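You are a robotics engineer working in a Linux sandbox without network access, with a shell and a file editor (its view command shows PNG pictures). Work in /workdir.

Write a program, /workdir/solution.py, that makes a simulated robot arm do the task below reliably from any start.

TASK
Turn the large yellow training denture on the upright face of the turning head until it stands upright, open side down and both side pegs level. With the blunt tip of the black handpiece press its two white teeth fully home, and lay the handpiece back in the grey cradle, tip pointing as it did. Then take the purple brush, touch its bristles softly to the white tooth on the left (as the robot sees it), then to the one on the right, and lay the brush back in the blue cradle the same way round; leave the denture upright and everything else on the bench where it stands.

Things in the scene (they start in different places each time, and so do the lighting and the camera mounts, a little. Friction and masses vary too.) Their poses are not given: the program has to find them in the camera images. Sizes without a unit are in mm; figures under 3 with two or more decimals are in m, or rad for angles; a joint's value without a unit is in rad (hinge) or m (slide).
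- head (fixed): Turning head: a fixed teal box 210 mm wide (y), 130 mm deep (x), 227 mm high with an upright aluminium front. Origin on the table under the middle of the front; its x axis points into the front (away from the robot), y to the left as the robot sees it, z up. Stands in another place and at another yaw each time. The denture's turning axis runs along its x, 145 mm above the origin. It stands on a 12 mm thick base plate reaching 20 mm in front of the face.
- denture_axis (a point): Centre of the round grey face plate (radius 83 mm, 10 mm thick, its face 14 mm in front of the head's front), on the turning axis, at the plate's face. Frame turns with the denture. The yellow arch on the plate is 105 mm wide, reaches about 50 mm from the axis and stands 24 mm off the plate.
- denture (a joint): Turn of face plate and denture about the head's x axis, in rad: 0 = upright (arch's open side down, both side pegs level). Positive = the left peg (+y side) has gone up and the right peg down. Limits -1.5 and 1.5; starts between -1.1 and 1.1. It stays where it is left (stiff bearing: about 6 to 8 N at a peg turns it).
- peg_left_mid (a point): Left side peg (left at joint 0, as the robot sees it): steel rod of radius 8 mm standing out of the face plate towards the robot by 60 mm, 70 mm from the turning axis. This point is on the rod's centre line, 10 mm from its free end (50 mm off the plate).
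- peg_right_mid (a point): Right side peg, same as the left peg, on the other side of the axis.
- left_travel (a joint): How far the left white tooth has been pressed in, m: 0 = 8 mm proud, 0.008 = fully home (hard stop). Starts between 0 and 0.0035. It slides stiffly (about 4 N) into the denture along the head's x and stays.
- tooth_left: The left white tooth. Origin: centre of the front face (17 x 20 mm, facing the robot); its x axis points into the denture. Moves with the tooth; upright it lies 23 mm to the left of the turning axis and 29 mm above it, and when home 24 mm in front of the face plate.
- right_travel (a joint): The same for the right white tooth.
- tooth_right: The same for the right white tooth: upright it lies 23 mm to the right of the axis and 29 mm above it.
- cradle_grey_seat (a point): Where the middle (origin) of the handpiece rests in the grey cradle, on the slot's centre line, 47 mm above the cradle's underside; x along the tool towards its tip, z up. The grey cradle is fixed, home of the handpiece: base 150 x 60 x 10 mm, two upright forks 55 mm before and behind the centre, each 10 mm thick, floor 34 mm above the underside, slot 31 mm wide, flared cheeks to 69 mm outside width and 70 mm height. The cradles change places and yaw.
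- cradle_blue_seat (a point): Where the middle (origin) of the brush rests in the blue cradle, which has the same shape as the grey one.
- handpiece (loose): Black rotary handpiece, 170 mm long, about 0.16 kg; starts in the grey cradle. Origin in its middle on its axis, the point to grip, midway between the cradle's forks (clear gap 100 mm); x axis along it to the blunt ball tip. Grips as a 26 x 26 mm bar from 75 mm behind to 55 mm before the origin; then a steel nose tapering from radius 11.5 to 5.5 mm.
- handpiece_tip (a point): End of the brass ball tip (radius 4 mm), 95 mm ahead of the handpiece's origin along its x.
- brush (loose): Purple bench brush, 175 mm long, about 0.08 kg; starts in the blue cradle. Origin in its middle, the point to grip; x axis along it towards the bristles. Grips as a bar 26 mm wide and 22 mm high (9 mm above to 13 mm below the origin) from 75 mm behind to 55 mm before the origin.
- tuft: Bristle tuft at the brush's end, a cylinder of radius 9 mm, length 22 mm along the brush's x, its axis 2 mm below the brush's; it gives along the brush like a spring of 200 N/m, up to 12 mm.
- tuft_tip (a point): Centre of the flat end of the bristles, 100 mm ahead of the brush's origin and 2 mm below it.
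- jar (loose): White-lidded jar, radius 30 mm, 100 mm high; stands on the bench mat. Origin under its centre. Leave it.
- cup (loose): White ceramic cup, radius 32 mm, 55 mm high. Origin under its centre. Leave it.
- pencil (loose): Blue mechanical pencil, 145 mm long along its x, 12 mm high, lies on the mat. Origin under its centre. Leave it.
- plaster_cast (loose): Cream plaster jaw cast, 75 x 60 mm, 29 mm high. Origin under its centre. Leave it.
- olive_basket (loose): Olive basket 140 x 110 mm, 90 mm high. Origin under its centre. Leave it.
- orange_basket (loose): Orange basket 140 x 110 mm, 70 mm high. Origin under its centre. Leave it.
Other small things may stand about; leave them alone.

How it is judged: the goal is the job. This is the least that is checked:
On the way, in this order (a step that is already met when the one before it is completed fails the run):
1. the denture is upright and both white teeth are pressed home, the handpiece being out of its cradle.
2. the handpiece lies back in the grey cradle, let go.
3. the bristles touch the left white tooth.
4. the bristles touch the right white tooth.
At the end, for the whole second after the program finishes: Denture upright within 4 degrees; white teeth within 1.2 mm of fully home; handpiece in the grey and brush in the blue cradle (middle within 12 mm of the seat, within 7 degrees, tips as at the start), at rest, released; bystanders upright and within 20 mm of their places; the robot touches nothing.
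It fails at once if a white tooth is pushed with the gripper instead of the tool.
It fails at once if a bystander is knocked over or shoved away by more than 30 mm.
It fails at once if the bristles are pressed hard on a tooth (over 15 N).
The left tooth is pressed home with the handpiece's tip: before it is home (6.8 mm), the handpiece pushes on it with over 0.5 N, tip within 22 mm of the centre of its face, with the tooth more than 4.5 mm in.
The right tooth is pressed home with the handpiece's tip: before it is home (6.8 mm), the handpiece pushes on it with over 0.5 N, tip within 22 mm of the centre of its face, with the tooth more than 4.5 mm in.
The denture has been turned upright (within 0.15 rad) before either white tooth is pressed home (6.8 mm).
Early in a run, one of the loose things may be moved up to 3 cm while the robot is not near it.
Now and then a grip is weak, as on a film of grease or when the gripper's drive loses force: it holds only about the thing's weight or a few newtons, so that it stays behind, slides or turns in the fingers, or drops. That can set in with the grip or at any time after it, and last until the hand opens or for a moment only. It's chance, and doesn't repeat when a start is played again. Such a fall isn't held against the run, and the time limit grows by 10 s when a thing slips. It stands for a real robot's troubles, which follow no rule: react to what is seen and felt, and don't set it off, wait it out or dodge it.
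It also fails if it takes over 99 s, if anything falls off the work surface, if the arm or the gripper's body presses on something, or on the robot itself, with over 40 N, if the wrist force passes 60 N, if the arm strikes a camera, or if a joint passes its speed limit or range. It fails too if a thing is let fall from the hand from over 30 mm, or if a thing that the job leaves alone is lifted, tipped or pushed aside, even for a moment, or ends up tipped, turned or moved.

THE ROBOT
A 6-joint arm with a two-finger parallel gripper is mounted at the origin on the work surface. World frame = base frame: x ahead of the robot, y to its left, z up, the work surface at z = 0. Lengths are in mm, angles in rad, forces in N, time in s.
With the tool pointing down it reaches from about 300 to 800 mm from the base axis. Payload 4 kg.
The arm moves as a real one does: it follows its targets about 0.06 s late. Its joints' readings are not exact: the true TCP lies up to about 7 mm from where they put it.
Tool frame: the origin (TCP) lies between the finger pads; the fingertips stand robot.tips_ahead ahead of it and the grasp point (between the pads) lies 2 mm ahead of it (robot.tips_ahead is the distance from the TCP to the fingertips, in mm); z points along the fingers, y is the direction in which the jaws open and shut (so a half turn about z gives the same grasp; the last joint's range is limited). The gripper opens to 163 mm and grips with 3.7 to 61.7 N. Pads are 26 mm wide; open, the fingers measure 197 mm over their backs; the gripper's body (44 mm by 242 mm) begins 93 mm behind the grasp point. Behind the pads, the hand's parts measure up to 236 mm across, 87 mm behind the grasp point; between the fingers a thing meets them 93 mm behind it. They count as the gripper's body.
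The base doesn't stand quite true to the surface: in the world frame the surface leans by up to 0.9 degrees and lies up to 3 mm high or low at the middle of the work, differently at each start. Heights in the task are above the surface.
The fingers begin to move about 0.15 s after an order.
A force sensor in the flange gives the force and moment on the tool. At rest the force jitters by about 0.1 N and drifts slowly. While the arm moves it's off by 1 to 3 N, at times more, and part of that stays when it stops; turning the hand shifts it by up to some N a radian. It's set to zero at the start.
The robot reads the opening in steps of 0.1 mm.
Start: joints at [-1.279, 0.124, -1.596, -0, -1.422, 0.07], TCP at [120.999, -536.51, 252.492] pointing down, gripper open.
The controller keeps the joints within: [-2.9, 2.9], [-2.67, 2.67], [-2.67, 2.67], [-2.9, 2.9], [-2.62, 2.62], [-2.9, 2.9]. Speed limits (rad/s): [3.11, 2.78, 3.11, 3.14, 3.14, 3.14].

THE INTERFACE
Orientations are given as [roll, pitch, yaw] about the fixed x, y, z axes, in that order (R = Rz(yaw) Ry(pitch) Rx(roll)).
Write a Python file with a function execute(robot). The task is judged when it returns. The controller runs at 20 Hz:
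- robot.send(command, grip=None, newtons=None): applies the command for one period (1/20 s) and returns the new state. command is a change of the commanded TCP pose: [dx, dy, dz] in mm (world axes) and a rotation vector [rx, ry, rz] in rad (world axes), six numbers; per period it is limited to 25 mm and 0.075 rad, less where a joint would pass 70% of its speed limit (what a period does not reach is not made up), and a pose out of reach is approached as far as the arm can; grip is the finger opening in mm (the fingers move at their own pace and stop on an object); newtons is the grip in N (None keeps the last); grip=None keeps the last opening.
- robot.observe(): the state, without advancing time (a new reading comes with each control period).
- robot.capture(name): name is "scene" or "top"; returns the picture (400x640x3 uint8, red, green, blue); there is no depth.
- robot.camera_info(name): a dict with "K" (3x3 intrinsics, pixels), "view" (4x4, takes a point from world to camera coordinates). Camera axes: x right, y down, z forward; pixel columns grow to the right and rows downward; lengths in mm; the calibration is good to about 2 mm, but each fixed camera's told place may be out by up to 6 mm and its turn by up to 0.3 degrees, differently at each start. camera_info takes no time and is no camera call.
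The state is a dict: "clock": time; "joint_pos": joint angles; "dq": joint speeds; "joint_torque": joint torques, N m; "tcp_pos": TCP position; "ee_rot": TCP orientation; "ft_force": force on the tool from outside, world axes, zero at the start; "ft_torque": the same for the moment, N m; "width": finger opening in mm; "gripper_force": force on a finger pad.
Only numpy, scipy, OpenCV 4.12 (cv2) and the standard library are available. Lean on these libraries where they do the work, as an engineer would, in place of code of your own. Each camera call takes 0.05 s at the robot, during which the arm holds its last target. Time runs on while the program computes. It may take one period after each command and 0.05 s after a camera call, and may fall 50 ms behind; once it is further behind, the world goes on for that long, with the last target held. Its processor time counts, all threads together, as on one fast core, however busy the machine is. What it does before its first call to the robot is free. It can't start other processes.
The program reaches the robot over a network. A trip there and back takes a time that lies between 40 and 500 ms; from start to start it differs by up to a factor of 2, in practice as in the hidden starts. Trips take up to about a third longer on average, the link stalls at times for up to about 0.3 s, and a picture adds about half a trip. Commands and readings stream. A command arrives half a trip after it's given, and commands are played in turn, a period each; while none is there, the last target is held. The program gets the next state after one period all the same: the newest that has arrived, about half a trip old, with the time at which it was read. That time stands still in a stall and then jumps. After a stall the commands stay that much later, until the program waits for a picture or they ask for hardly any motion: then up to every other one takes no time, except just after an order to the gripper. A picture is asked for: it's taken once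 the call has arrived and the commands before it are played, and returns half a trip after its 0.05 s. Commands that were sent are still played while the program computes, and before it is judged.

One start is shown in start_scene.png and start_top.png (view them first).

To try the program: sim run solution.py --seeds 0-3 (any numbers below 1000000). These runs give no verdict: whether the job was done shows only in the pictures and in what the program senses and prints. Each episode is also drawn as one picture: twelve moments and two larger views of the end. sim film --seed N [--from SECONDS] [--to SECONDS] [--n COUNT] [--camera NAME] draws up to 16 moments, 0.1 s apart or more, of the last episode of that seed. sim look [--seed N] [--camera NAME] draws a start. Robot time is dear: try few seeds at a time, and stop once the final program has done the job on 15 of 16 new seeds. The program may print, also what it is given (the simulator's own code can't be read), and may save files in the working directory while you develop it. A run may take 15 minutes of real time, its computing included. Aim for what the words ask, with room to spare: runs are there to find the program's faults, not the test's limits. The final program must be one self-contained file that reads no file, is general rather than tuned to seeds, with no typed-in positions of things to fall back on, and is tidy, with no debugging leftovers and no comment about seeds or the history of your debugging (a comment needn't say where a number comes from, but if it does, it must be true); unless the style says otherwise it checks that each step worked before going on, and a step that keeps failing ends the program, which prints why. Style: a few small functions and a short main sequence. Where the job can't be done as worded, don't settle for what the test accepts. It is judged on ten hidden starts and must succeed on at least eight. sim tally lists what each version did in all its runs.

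```bash
cd /workdir; ls -la; sim --help; nproc; python3 -c "import cv2,scipy,numpy;print(cv2.__version__,scipy.__version__,numpy.__version__)"
```

View /workdir/start_scene.png

View /workdir/start_top.png

```text
total 676
drwxr-xr-x  3 agent agent   4096 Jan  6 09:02 .
drwxr-xr-x 23 root  root    4096 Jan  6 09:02 ..
drwxr-xr-x  2 agent agent   4096 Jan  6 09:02 pics
-rw-r--r--  1 agent agent 357574 Jan  1  1970 start_scene.png
-rw-r--r--  1 agent agent 318364 Jan  1  1970 start_top.png
usage: sim [-h] {run,look,film,tally} ...

positional arguments:
  {run,look,film,tally}

options:
  -h, --help            show this help message and exit
4
4.12.0 1.16.1 2.3.5
```

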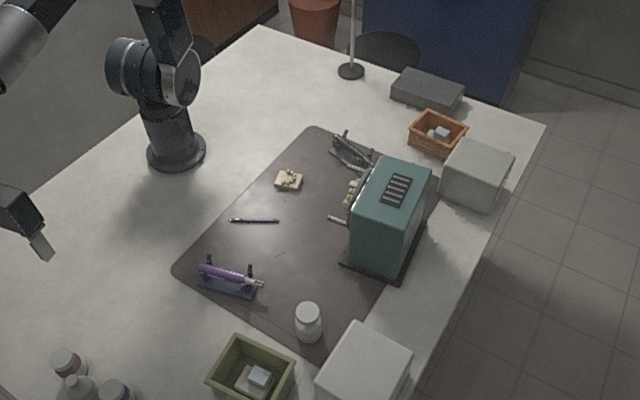

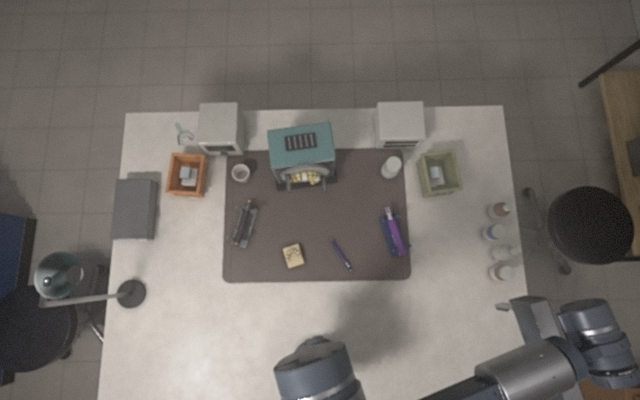

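```bash
cd /workdir; for c in run look film tally; do sim $c --help; done; ls pics; sim look --seed 1; sim look --seed 2 --camera top; ls pics; python3 -c "import matplotlib; print('mpl')"
```

```bash
cd /workdir; python3 -c "
import cv2
a=cv2.imread('start_top.png');b=cv2.imread('start_scene.png');print(a.shape)
a=cv2.resize(a[110:290,210:430],None,fx=6,fy=6,interpolation=cv2.INTER_CUBIC)
b=cv2.resize(b[120:320,180:450],None,fx=5,fy=5,interpolation=cv2.INTER_CUBIC)
cv2.imwrite('/tmp/a.png',a);cv2.imwrite('/tmp/b.png',b)"
```

View /tmp/a.png

View /tmp/b.png

```text
usage: sim run [-h] [--seeds SEEDS] [--film] program

positional arguments:
  program

options:
  -h, --help     show this help message and exit
  --seeds SEEDS
  --film
usage: sim look [-h] [--seed SEED] [--camera CAMERA]

options:
  -h, --help       show this help message and exit
  --seed SEED
  --camera CAMERA
usage: sim film [-h] [--seed SEED] [--from START] [--to STOP] [--n N]
                [--camera CAMERA]

options:
  -h, --help       show this help message and exit
  --seed SEED
  --from START
  --to STOP
  --n N
  --camera CAMERA
usage: sim tally [-h] [program]

positional arguments:
  program

options:
  -h, --help  show this help message and exit
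picture: /workdir/pics/look_1.png
picture: /workdir/pics/look_2.png
look_1.png
look_2.png
Traceback (most recent call last):
  File "<string>", line 1, in <module>
    import matplotlib; print('mpl')
    ^^^^^^^^^^^^^^^^^
ModuleNotFoundError: No module named 'matplotlib'
```

```text
(400, 640, 3)
```

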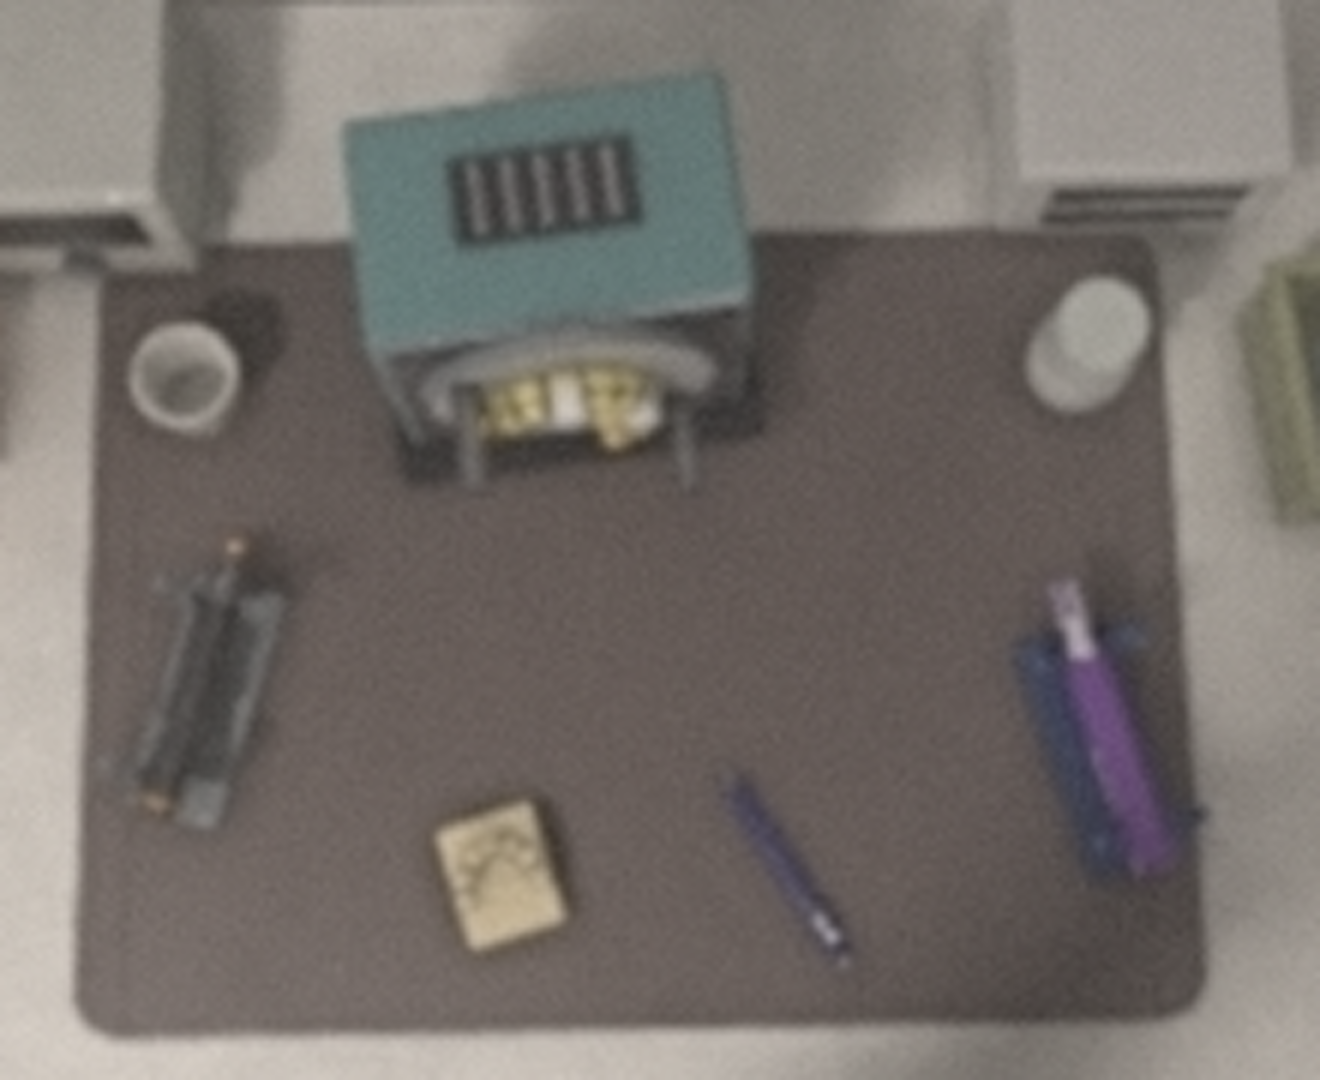

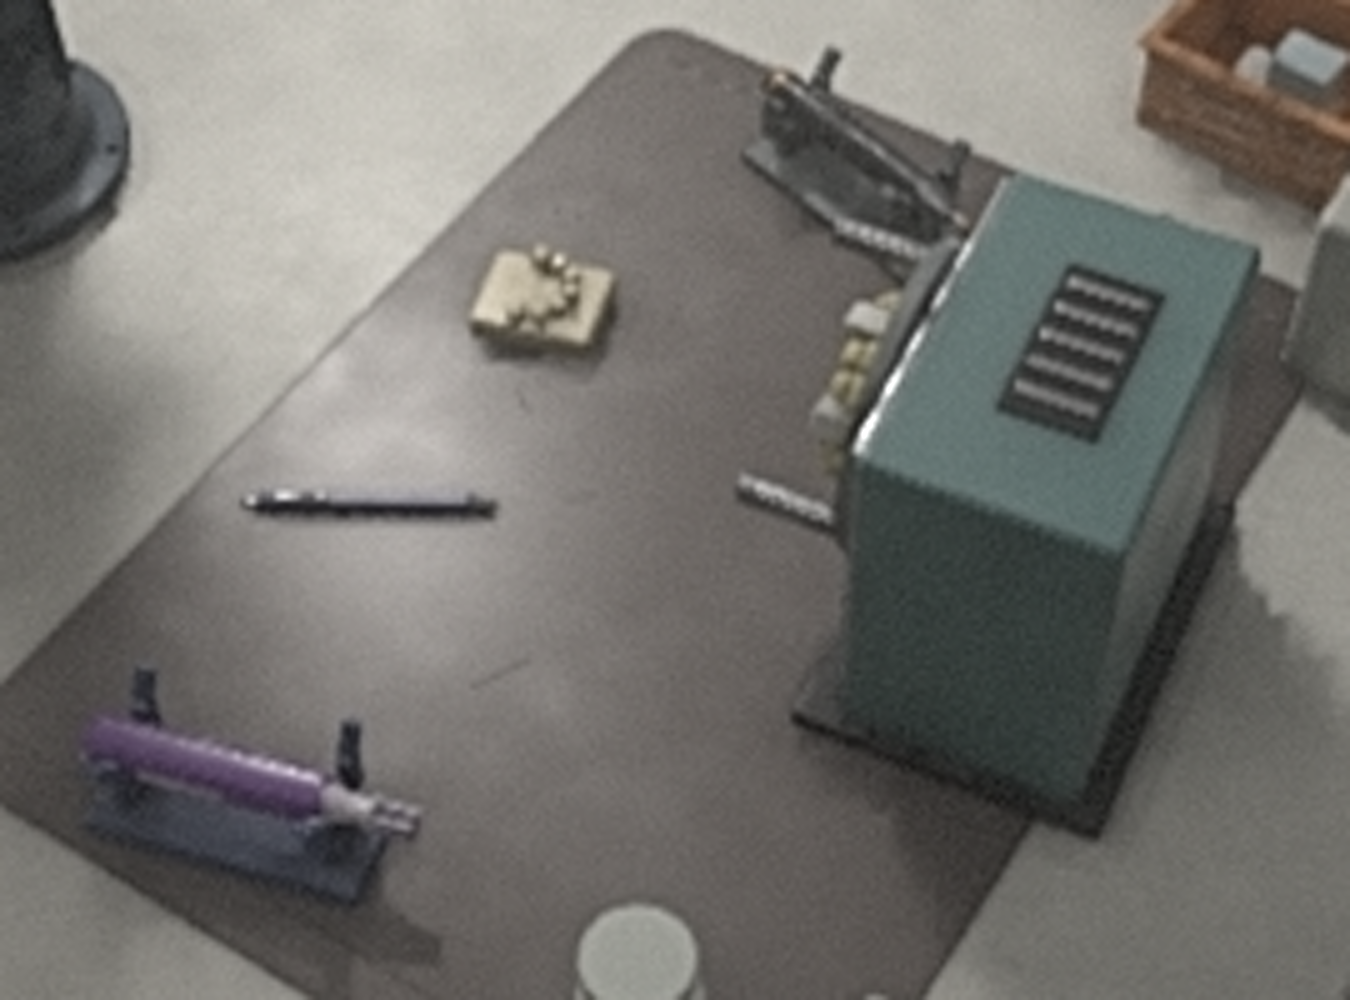

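```bash
cd /workdir; mkdir -p data; cat > grab.py <<'E'
import numpy as np, pickle, time, os
def execute(robot):
    d={'s':robot.observe()}
    print(d['s'], robot.tips_ahead, [a for a in dir(robot) if not a.startswith('_')])
    for n in ('top','scene'):
        d[n+'_info']=robot.camera_info(n)
        d[n]=[]
        for i in range(3):
            d[n].append(robot.capture(n)); print(n,robot.observe()['clock'])
    print(d['top_info'],d['scene_info'])
    k=len(os.listdir('/workdir/data'))
    pickle.dump(d,open('/workdir/data/%d_%d.pkl'%(time.time()*1000,os.getpid()),'wb'))
E
time sim run grab.py --seeds 0-1; ls data pics
```

```text
seed 0: ran (2.18 s)
  peaks (forces smoothed over 0.04 s; joint_speed as a share of its limit): {'wrist_N': 0.03, 'joint_speed': 0.0}
  printed:
    {'clock': 0.0, 'joint_pos': array([-1.27870247e+00,  1.24340153e-01, -1.59704175e+00,  5.02005680e-05,
           -1.42180362e+00,  7.02888556e-02]), 'dq': array([ 7.00434769e-04, -3.84949819e-04, -8.71221541e-04, -3.15538529e-04,
           -9.99977028e-04, -1.85264755e-05]), 'joint_torque': array([-1.06788026e-01, -2.83095592e+01,  2.35910381e+01, -8.62197088e-01,
            3.66674974e-02,  4.97386677e-03]), 'tcp_pos': array([ 120.87392971, -536.04260261,  251.67335491]), 'ee_rot': array([ 3.14153030e+00,  1.59241531e-03, -1.34899887e+00]), 'ft_force': array([0., 0., 0.]), 'ft_torque': array([-7.45130572e-05, -1.04842252e-03,  6.34201686e-04]), 'gripper_force': 0.0, 'width': 163.358} 14.0 ['IKError', 'camera_info', 'capture', 'observe', 'send', 'tips_ahead']
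    top 0.1167
    top 0.2583
    top 0.4083
    scene 0.5583
    scene 0.7
    scene 0.85
    {'K': array([[339.76954151,   0.        , 318.79621591],
           [  0.        , 339.76954151, 203.06224663],
           [  0.        ,   0.        ,   1.        ]]), 'view': array([[-2.49435017e-02, -9.99633066e-01, -1.05620110e-02,
             3.30207732e+00],
           [-9.76399709e-01,  2.66282853e-02, -2.14323451e-01,
             5.57197259e+02],
           [ 2.14526057e-01,  4.96676712e-03, -9.76705637e-01,
             1.14853788e+03],
           [ 0.00000000e+00,  0.00000000e+00,  0.00000000e+00,
             1.00000000e+00]])} {'K': array([[489.3783311 ,   0.        , 321.78826214],
           [  0.        , 489.3783311 , 199.0983339 ],
           [  0.        ,   0.        ,   1.        ]]), 'view': array([[ 8.40003024e-01,  5.42561933e-01,  4.63338898e-03,
            -4.47877244e+02],
           [ 4.13162176e-01, -6.34082340e-01, -6.53633385e-01,
            -1.37142371e+02],
           [-3.51698643e-01,  5.50968361e-01, -7.56797152e-01,
             1.57964047e+03],
           [ 0.00000000e+00,  0.00000000e+00,  0.00000000e+00,
             1.00000000e+00]])}
seed 1: ran (2.35 s)
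  peaks (forces smoothed over 0.04 s; joint_speed as a share of its limit): {'wrist_N': 0.03, 'joint_speed': 0.0}
  printed:
    {'clock': 0.0, 'joint_pos': array([-1.27870480e+00,  1.24341657e-01, -1.59704775e+00,  4.29972162e-05,
           -1.42180103e+00,  7.03025888e-02]), 'dq': array([-7.86470147e-05,  3.01360734e-04, -1.64423222e-03, -1.58756259e-04,
            2.52922027e-03,  1.42503407e-03]), 'joint_torque': array([ 3.46959986e-01, -3.70108283e+01,  2.35660813e+01, -8.23840348e-01,
            3.68823483e-02,  1.14263149e-02]), 'tcp_pos': array([ 120.86998274, -536.04203568,  251.66989549]), 'ee_rot': array([ 3.14152282e+00,  1.59681665e-03, -1.34901386e+00]), 'ft_force': array([0., 0., 0.]), 'ft_torque': array([0.01215181, 0.00810074, 0.00457894]), 'gripper_force': 0.0, 'width': 163.358} 14.0 ['IKError', 'camera_info', 'capture', 'observe', 'send', 'tips_ahead']
    top 0.1333
    top 0.3083
    top 0.4833
    scene 0.6583
    scene 0.8333
    scene 1.0083
    {'K': array([[339.76954151,   0.        , 318.79621591],
           [  0.        , 339.76954151, 203.06224663],
           [  0.        ,   0.        ,   1.        ]]), 'view': array([[-3.95300766e-02, -9.99183216e-01, -8.38294223e-03,
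             2.69969138e+01],
           [-9.76830778e-01,  4.04089903e-02, -2.10163612e-01,
             5.53897911e+02],
           [ 2.10330700e-01, -1.19067697e-04, -9.77630289e-01,
             1.17220376e+03],
           [ 0.00000000e+00,  0.00000000e+00,  0.00000000e+00,
             1.00000000e+00]])} {'K': array([[489.3783311 ,   0.        , 321.78826214],
           [  0.        , 489.3783311 , 199.0983339 ],
           [  0.        ,   0.        ,   1.        ]]), 'view': array([[ 8.45484946e-01,  5.33981400e-01, -4.36691337e-03,
            -4.56964345e+02],
           [ 3.90588662e-01, -6.23977672e-01, -6.76825208e-01,
            -1.22369207e+02],
           [-3.64136929e-01,  5.70539858e-01, -7.36130809e-01,
             1.56554464e+03],
           [ 0.00000000e+00,  0.00000000e+00,  0.00000000e+00,
             1.00000000e+00]])}
2 run
data:
1799226742440_1041.pkl
1799226744686_1042.pkl

pics:
look_1.png
look_2.png

real	0m18.201s
user	0m0.046s
sys	0m0.008s
```

```bash
cd /workdir; sed -i '/print/d' grab.py; sed -i 's/^        for i in range(3):/        for i in range(3):\n            d[n].append(robot.capture(n))/' grab.py; sim run grab.py --seeds 2-15 | grep ran; cd data; i=0; for f in $(ls *_*.pkl|sort); do mv $f s$i.pkl; i=$((i+1)); done; cd ..; cat > /tmp/m.py <<'E'
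import pickle,cv2,numpy as np
for n,(y0,y1,x0,x1),s in (('top',(100,300,190,450),1.9),('scene',(90,350,150,490),1.45)):
    ims=[]
    for i in range(16):
        d=pickle.load(open(f'/workdir/data/s{i}.pkl','rb'))
        a=np.mean(d[n],0).astype(np.uint8)[y0:y1,x0:x1,::-1]
        a=cv2.resize(a,None,fx=s,fy=s,interpolation=cv2.INTER_CUBIC);cv2.putText(a,str(i),(5,20),0,.7,(0,0,255),2);ims.append(a)
        if n=='top':print(i,d['s']['clock'],np.std(d[n][0].astype(float)-d[n][1])/1.41,np.linalg.inv(d['top_info']['view'])[:3,3].round(),np.linalg.inv(d['scene_info']['view'])[:3,3].round())
    cv2.imwrite(f'/tmp/{n}.png',np.vstack([np.hstack(ims[r*4:r*4+4]) for r in range(4)]))
E
python3 /tmp/m.py; ls -R pics
```

View /tmp/top.png

View /tmp/scene.png

```text
seed 2: ran (2.36 s)
seed 3: ran (2.16 s)
seed 4: ran (2.33 s)
seed 5: ran (2.26 s)
seed 6: ran (2.68 s)
seed 7: ran (2.22 s)
seed 8: ran (2.21 s)
seed 9: ran (2.33 s)
seed 10: ran (2.68 s)
seed 11: ran (2.63 s)
seed 12: ran (2.27 s)
seed 13: ran (2.32 s)
seed 14: ran (2.22 s)
seed 15: ran (2.41 s)
0 0.0 2.076320558710947 [ 296.    5. 1263.] [1004. -726. 1068.]
1 0.0 2.100909640393206 [ 298.  -17. 1241.] [ 988. -714. 1108.]
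2 0.0 2.350938145310149 [ 288.    7. 1264.] [1005. -710. 1090.]
3 0.0 2.1646090580628483 [ 292.   -6. 1268.] [1014. -686. 1099.]
4 0.0 2.2165622845498523 [ 286.   -2. 1260.] [ 990. -719. 1100.]
5 0.0 2.3151230911455754 [ 2.90e+02 -1.00e+00  1.25e+03] [ 995. -731. 1087.]
6 0.0 2.214170718017166 [ 330.  -14. 1258.] [1002. -714. 1099.]
7 0.0 2.203905168411436 [ 268.  -21. 1243.] [ 975. -735. 1068.]
8 0.0 2.42821497889881 [ 318.   14. 1256.] [1027. -704. 1070.]
9 0.0 2.140758394511607 [ 303.   10. 1266.] [1007. -692. 1082.]
10 0.0 2.232425874357001 [ 330.  -13. 1274.] [1002. -706. 1088.]
11 0.0 2.146943045371156 [ 279.    2. 1266.] [ 976. -683. 1100.]
12 0.0 2.1974819610106966 [ 287.   19. 1252.] [ 984. -691. 1118.]
13 0.0 2.2289404437808447 [ 325.   -4. 1268.] [1022. -708. 1094.]
14 0.0 2.4138220484209794 [ 302.   10. 1255.] [ 999. -709. 1098.]
15 0.0 2.1343406071493667 [ 284.   -7. 1262.] [ 987. -742. 1073.]
pics:
look_1.png
look_2.png
```

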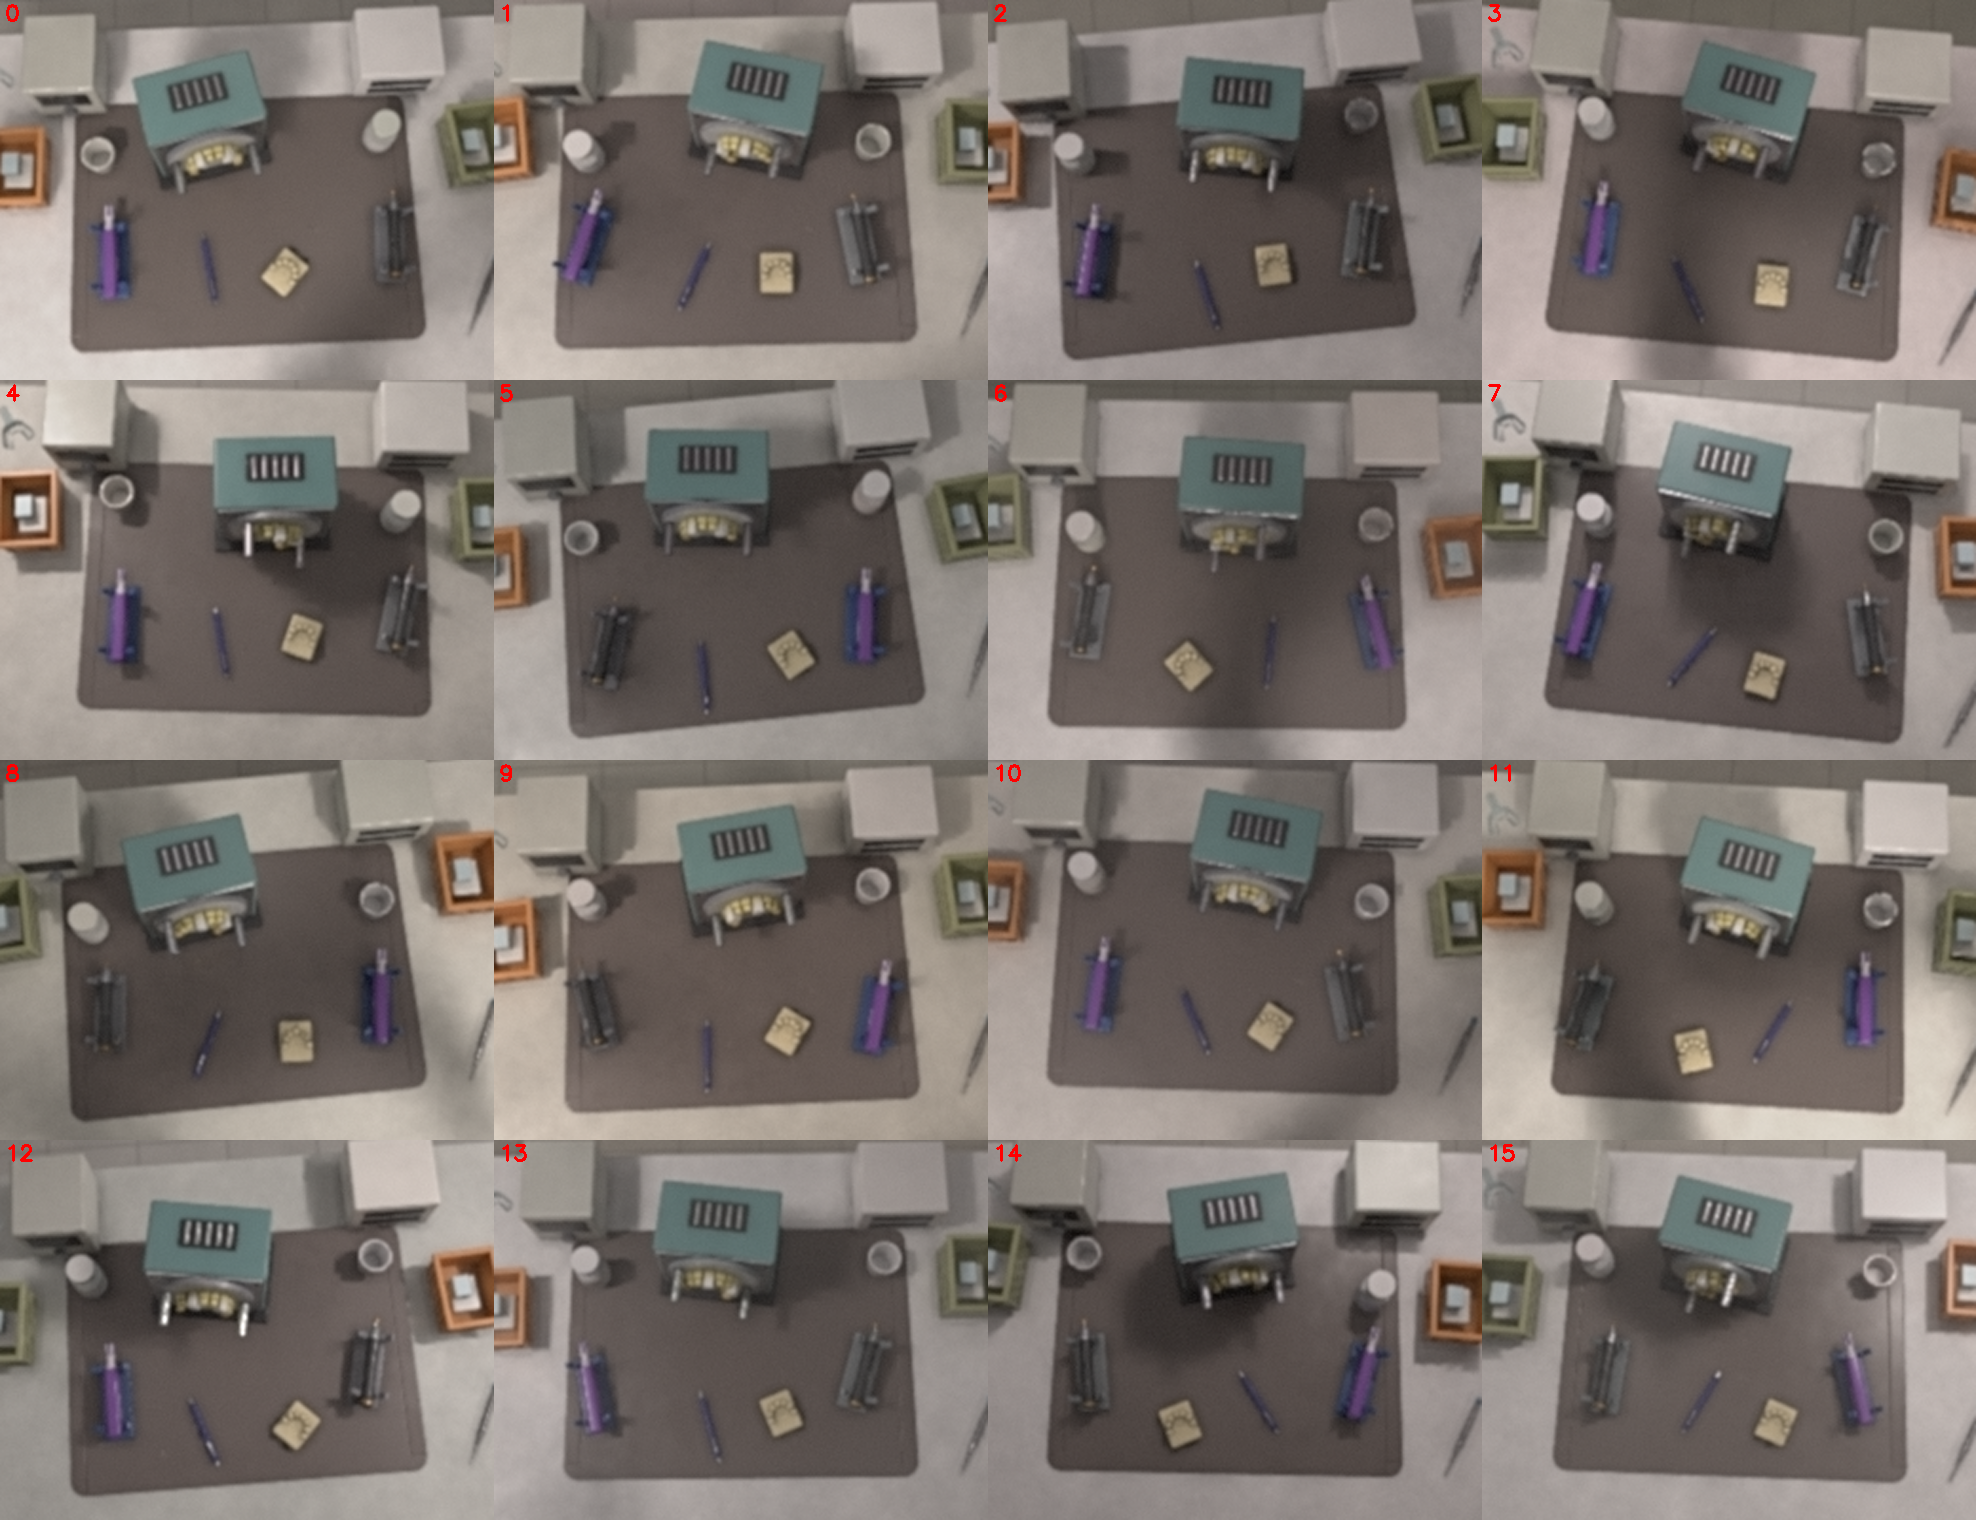

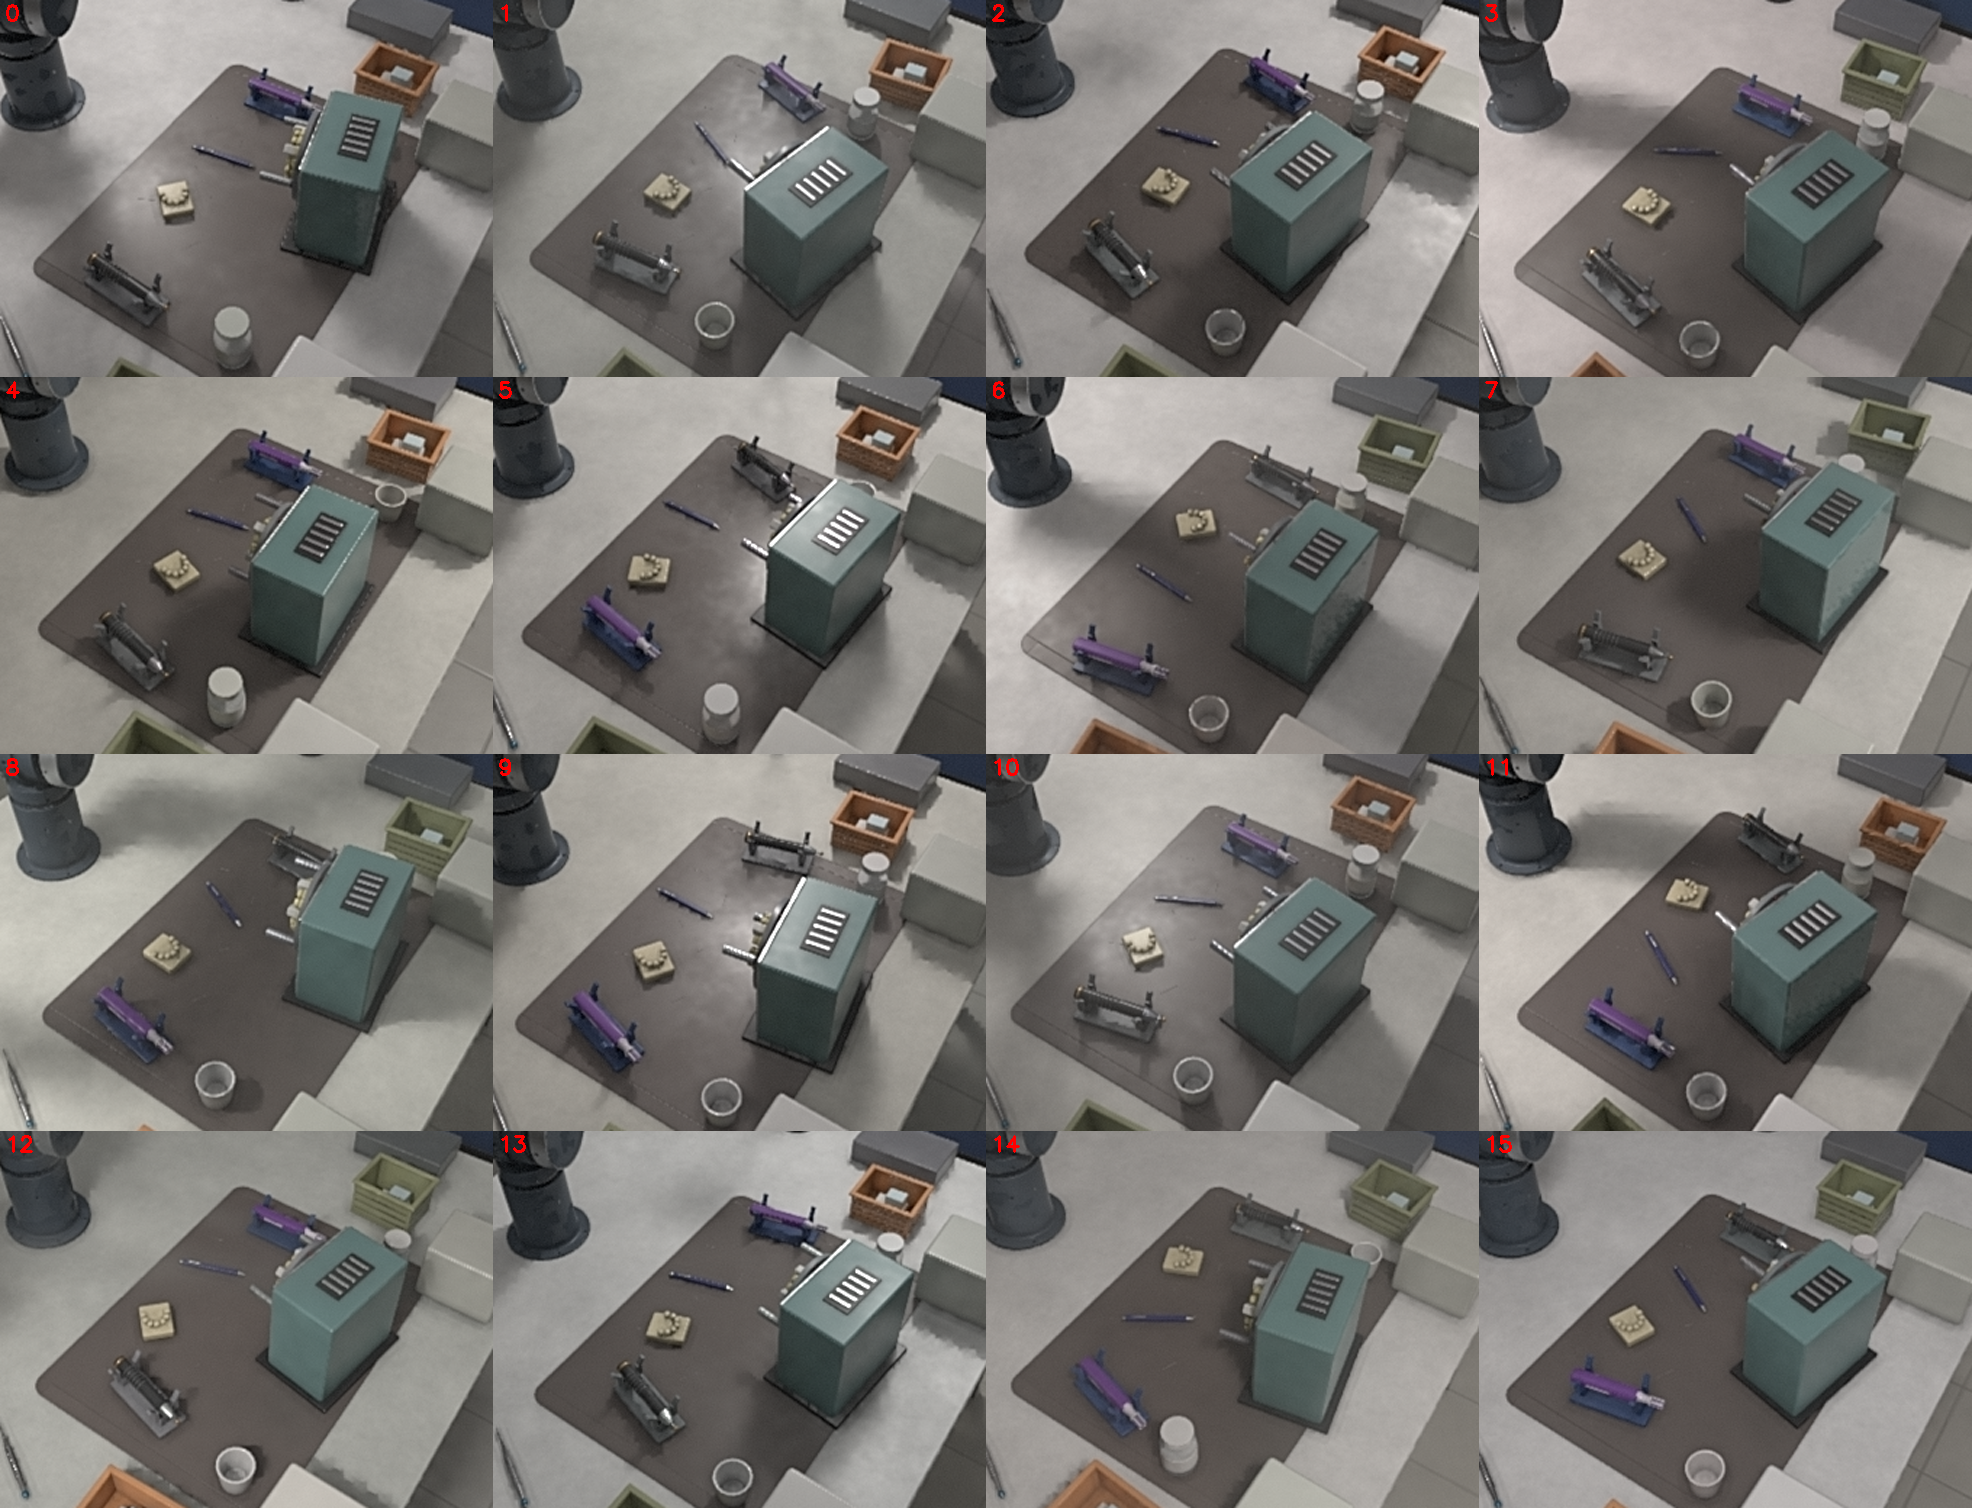

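```bash
cd /workdir; sim look --seed 1 --camera foo; ls -R . | head -40; cat > /tmp/z.py <<'E'
import pickle,cv2,numpy as np
ims=[]
for i in range(16):
    d=pickle.load(open(f'/workdir/data/s{i}.pkl','rb'))
    a=np.mean(d['top'],0).astype(np.uint8)
    h=cv2.cvtColor(a,cv2.COLOR_RGB2HSV); m=(h[...,0]>75)&(h[...,0]<100)&(h[...,1]>45); m[:,:230]=0;m[:,420:]=0;m[220:]=0
    y,x=np.median(np.argwhere(m),0).astype(int)
    a=a[y-25:y+65,x-50:x+50,::-1]
    a=cv2.resize(cv2.convertScaleAbs(a,alpha=1.4),None,fx=5,fy=5,interpolation=cv2.INTER_CUBIC);cv2.putText(a,str(i),(5,20),0,.7,(0,0,255),2);ims.append(a)
cv2.imwrite(f'/tmp/a.png',np.vstack([np.hstack(ims[r*4:r*4+4]) for r in range(4)]))
E
python3 /tmp/z.py
```

View /tmp/a.png

View /workdir/pics/look_1.png

```text
.:
data
grab.py
pics
start_scene.png
start_top.png

./data:
s0.pkl
s1.pkl
s10.pkl
s11.pkl
s12.pkl
s13.pkl
s14.pkl
s15.pkl
s2.pkl
s3.pkl
s4.pkl
s5.pkl
s6.pkl
s7.pkl
s8.pkl
s9.pkl

./pics:
look_1.png
look_2.png
refused: cameras: scene, top
numpy/_core/fromnumeric.py:3860: RuntimeWarning: Mean of empty slice.
  return _methods._mean(a, axis=axis, dtype=dtype,
numpy/_core/_methods.py:136: RuntimeWarning: invalid value encountered in divide
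  ret = um.true_divide(
/tmp/z.py:7: RuntimeWarning: invalid value encountered in cast
  y,x=np.median(np.argwhere(m),0).astype(int)
/tmp/z.py:8: RuntimeWarning: overflow encountered in scalar subtract
  a=a[y-25:y+65,x-50:x+50,::-1]
Traceback (most recent call last):
  File "/tmp/z.py", line 9, in <module>
    a=cv2.resize(cv2.convertScaleAbs(a,alpha=1.4),None,fx=5,fy=5,interpolation=cv2.INTER_CUBIC);cv2.putText(a,str(i),(5,20),0,.7,(0,0,255),2);ims.append(a)
cv2.error: OpenCV(4.12.0) /io/opencv/modules/imgproc/src/resize.cpp:4208: error: (-215:Assertion failed) !ssize.empty() in function 'resize'
```

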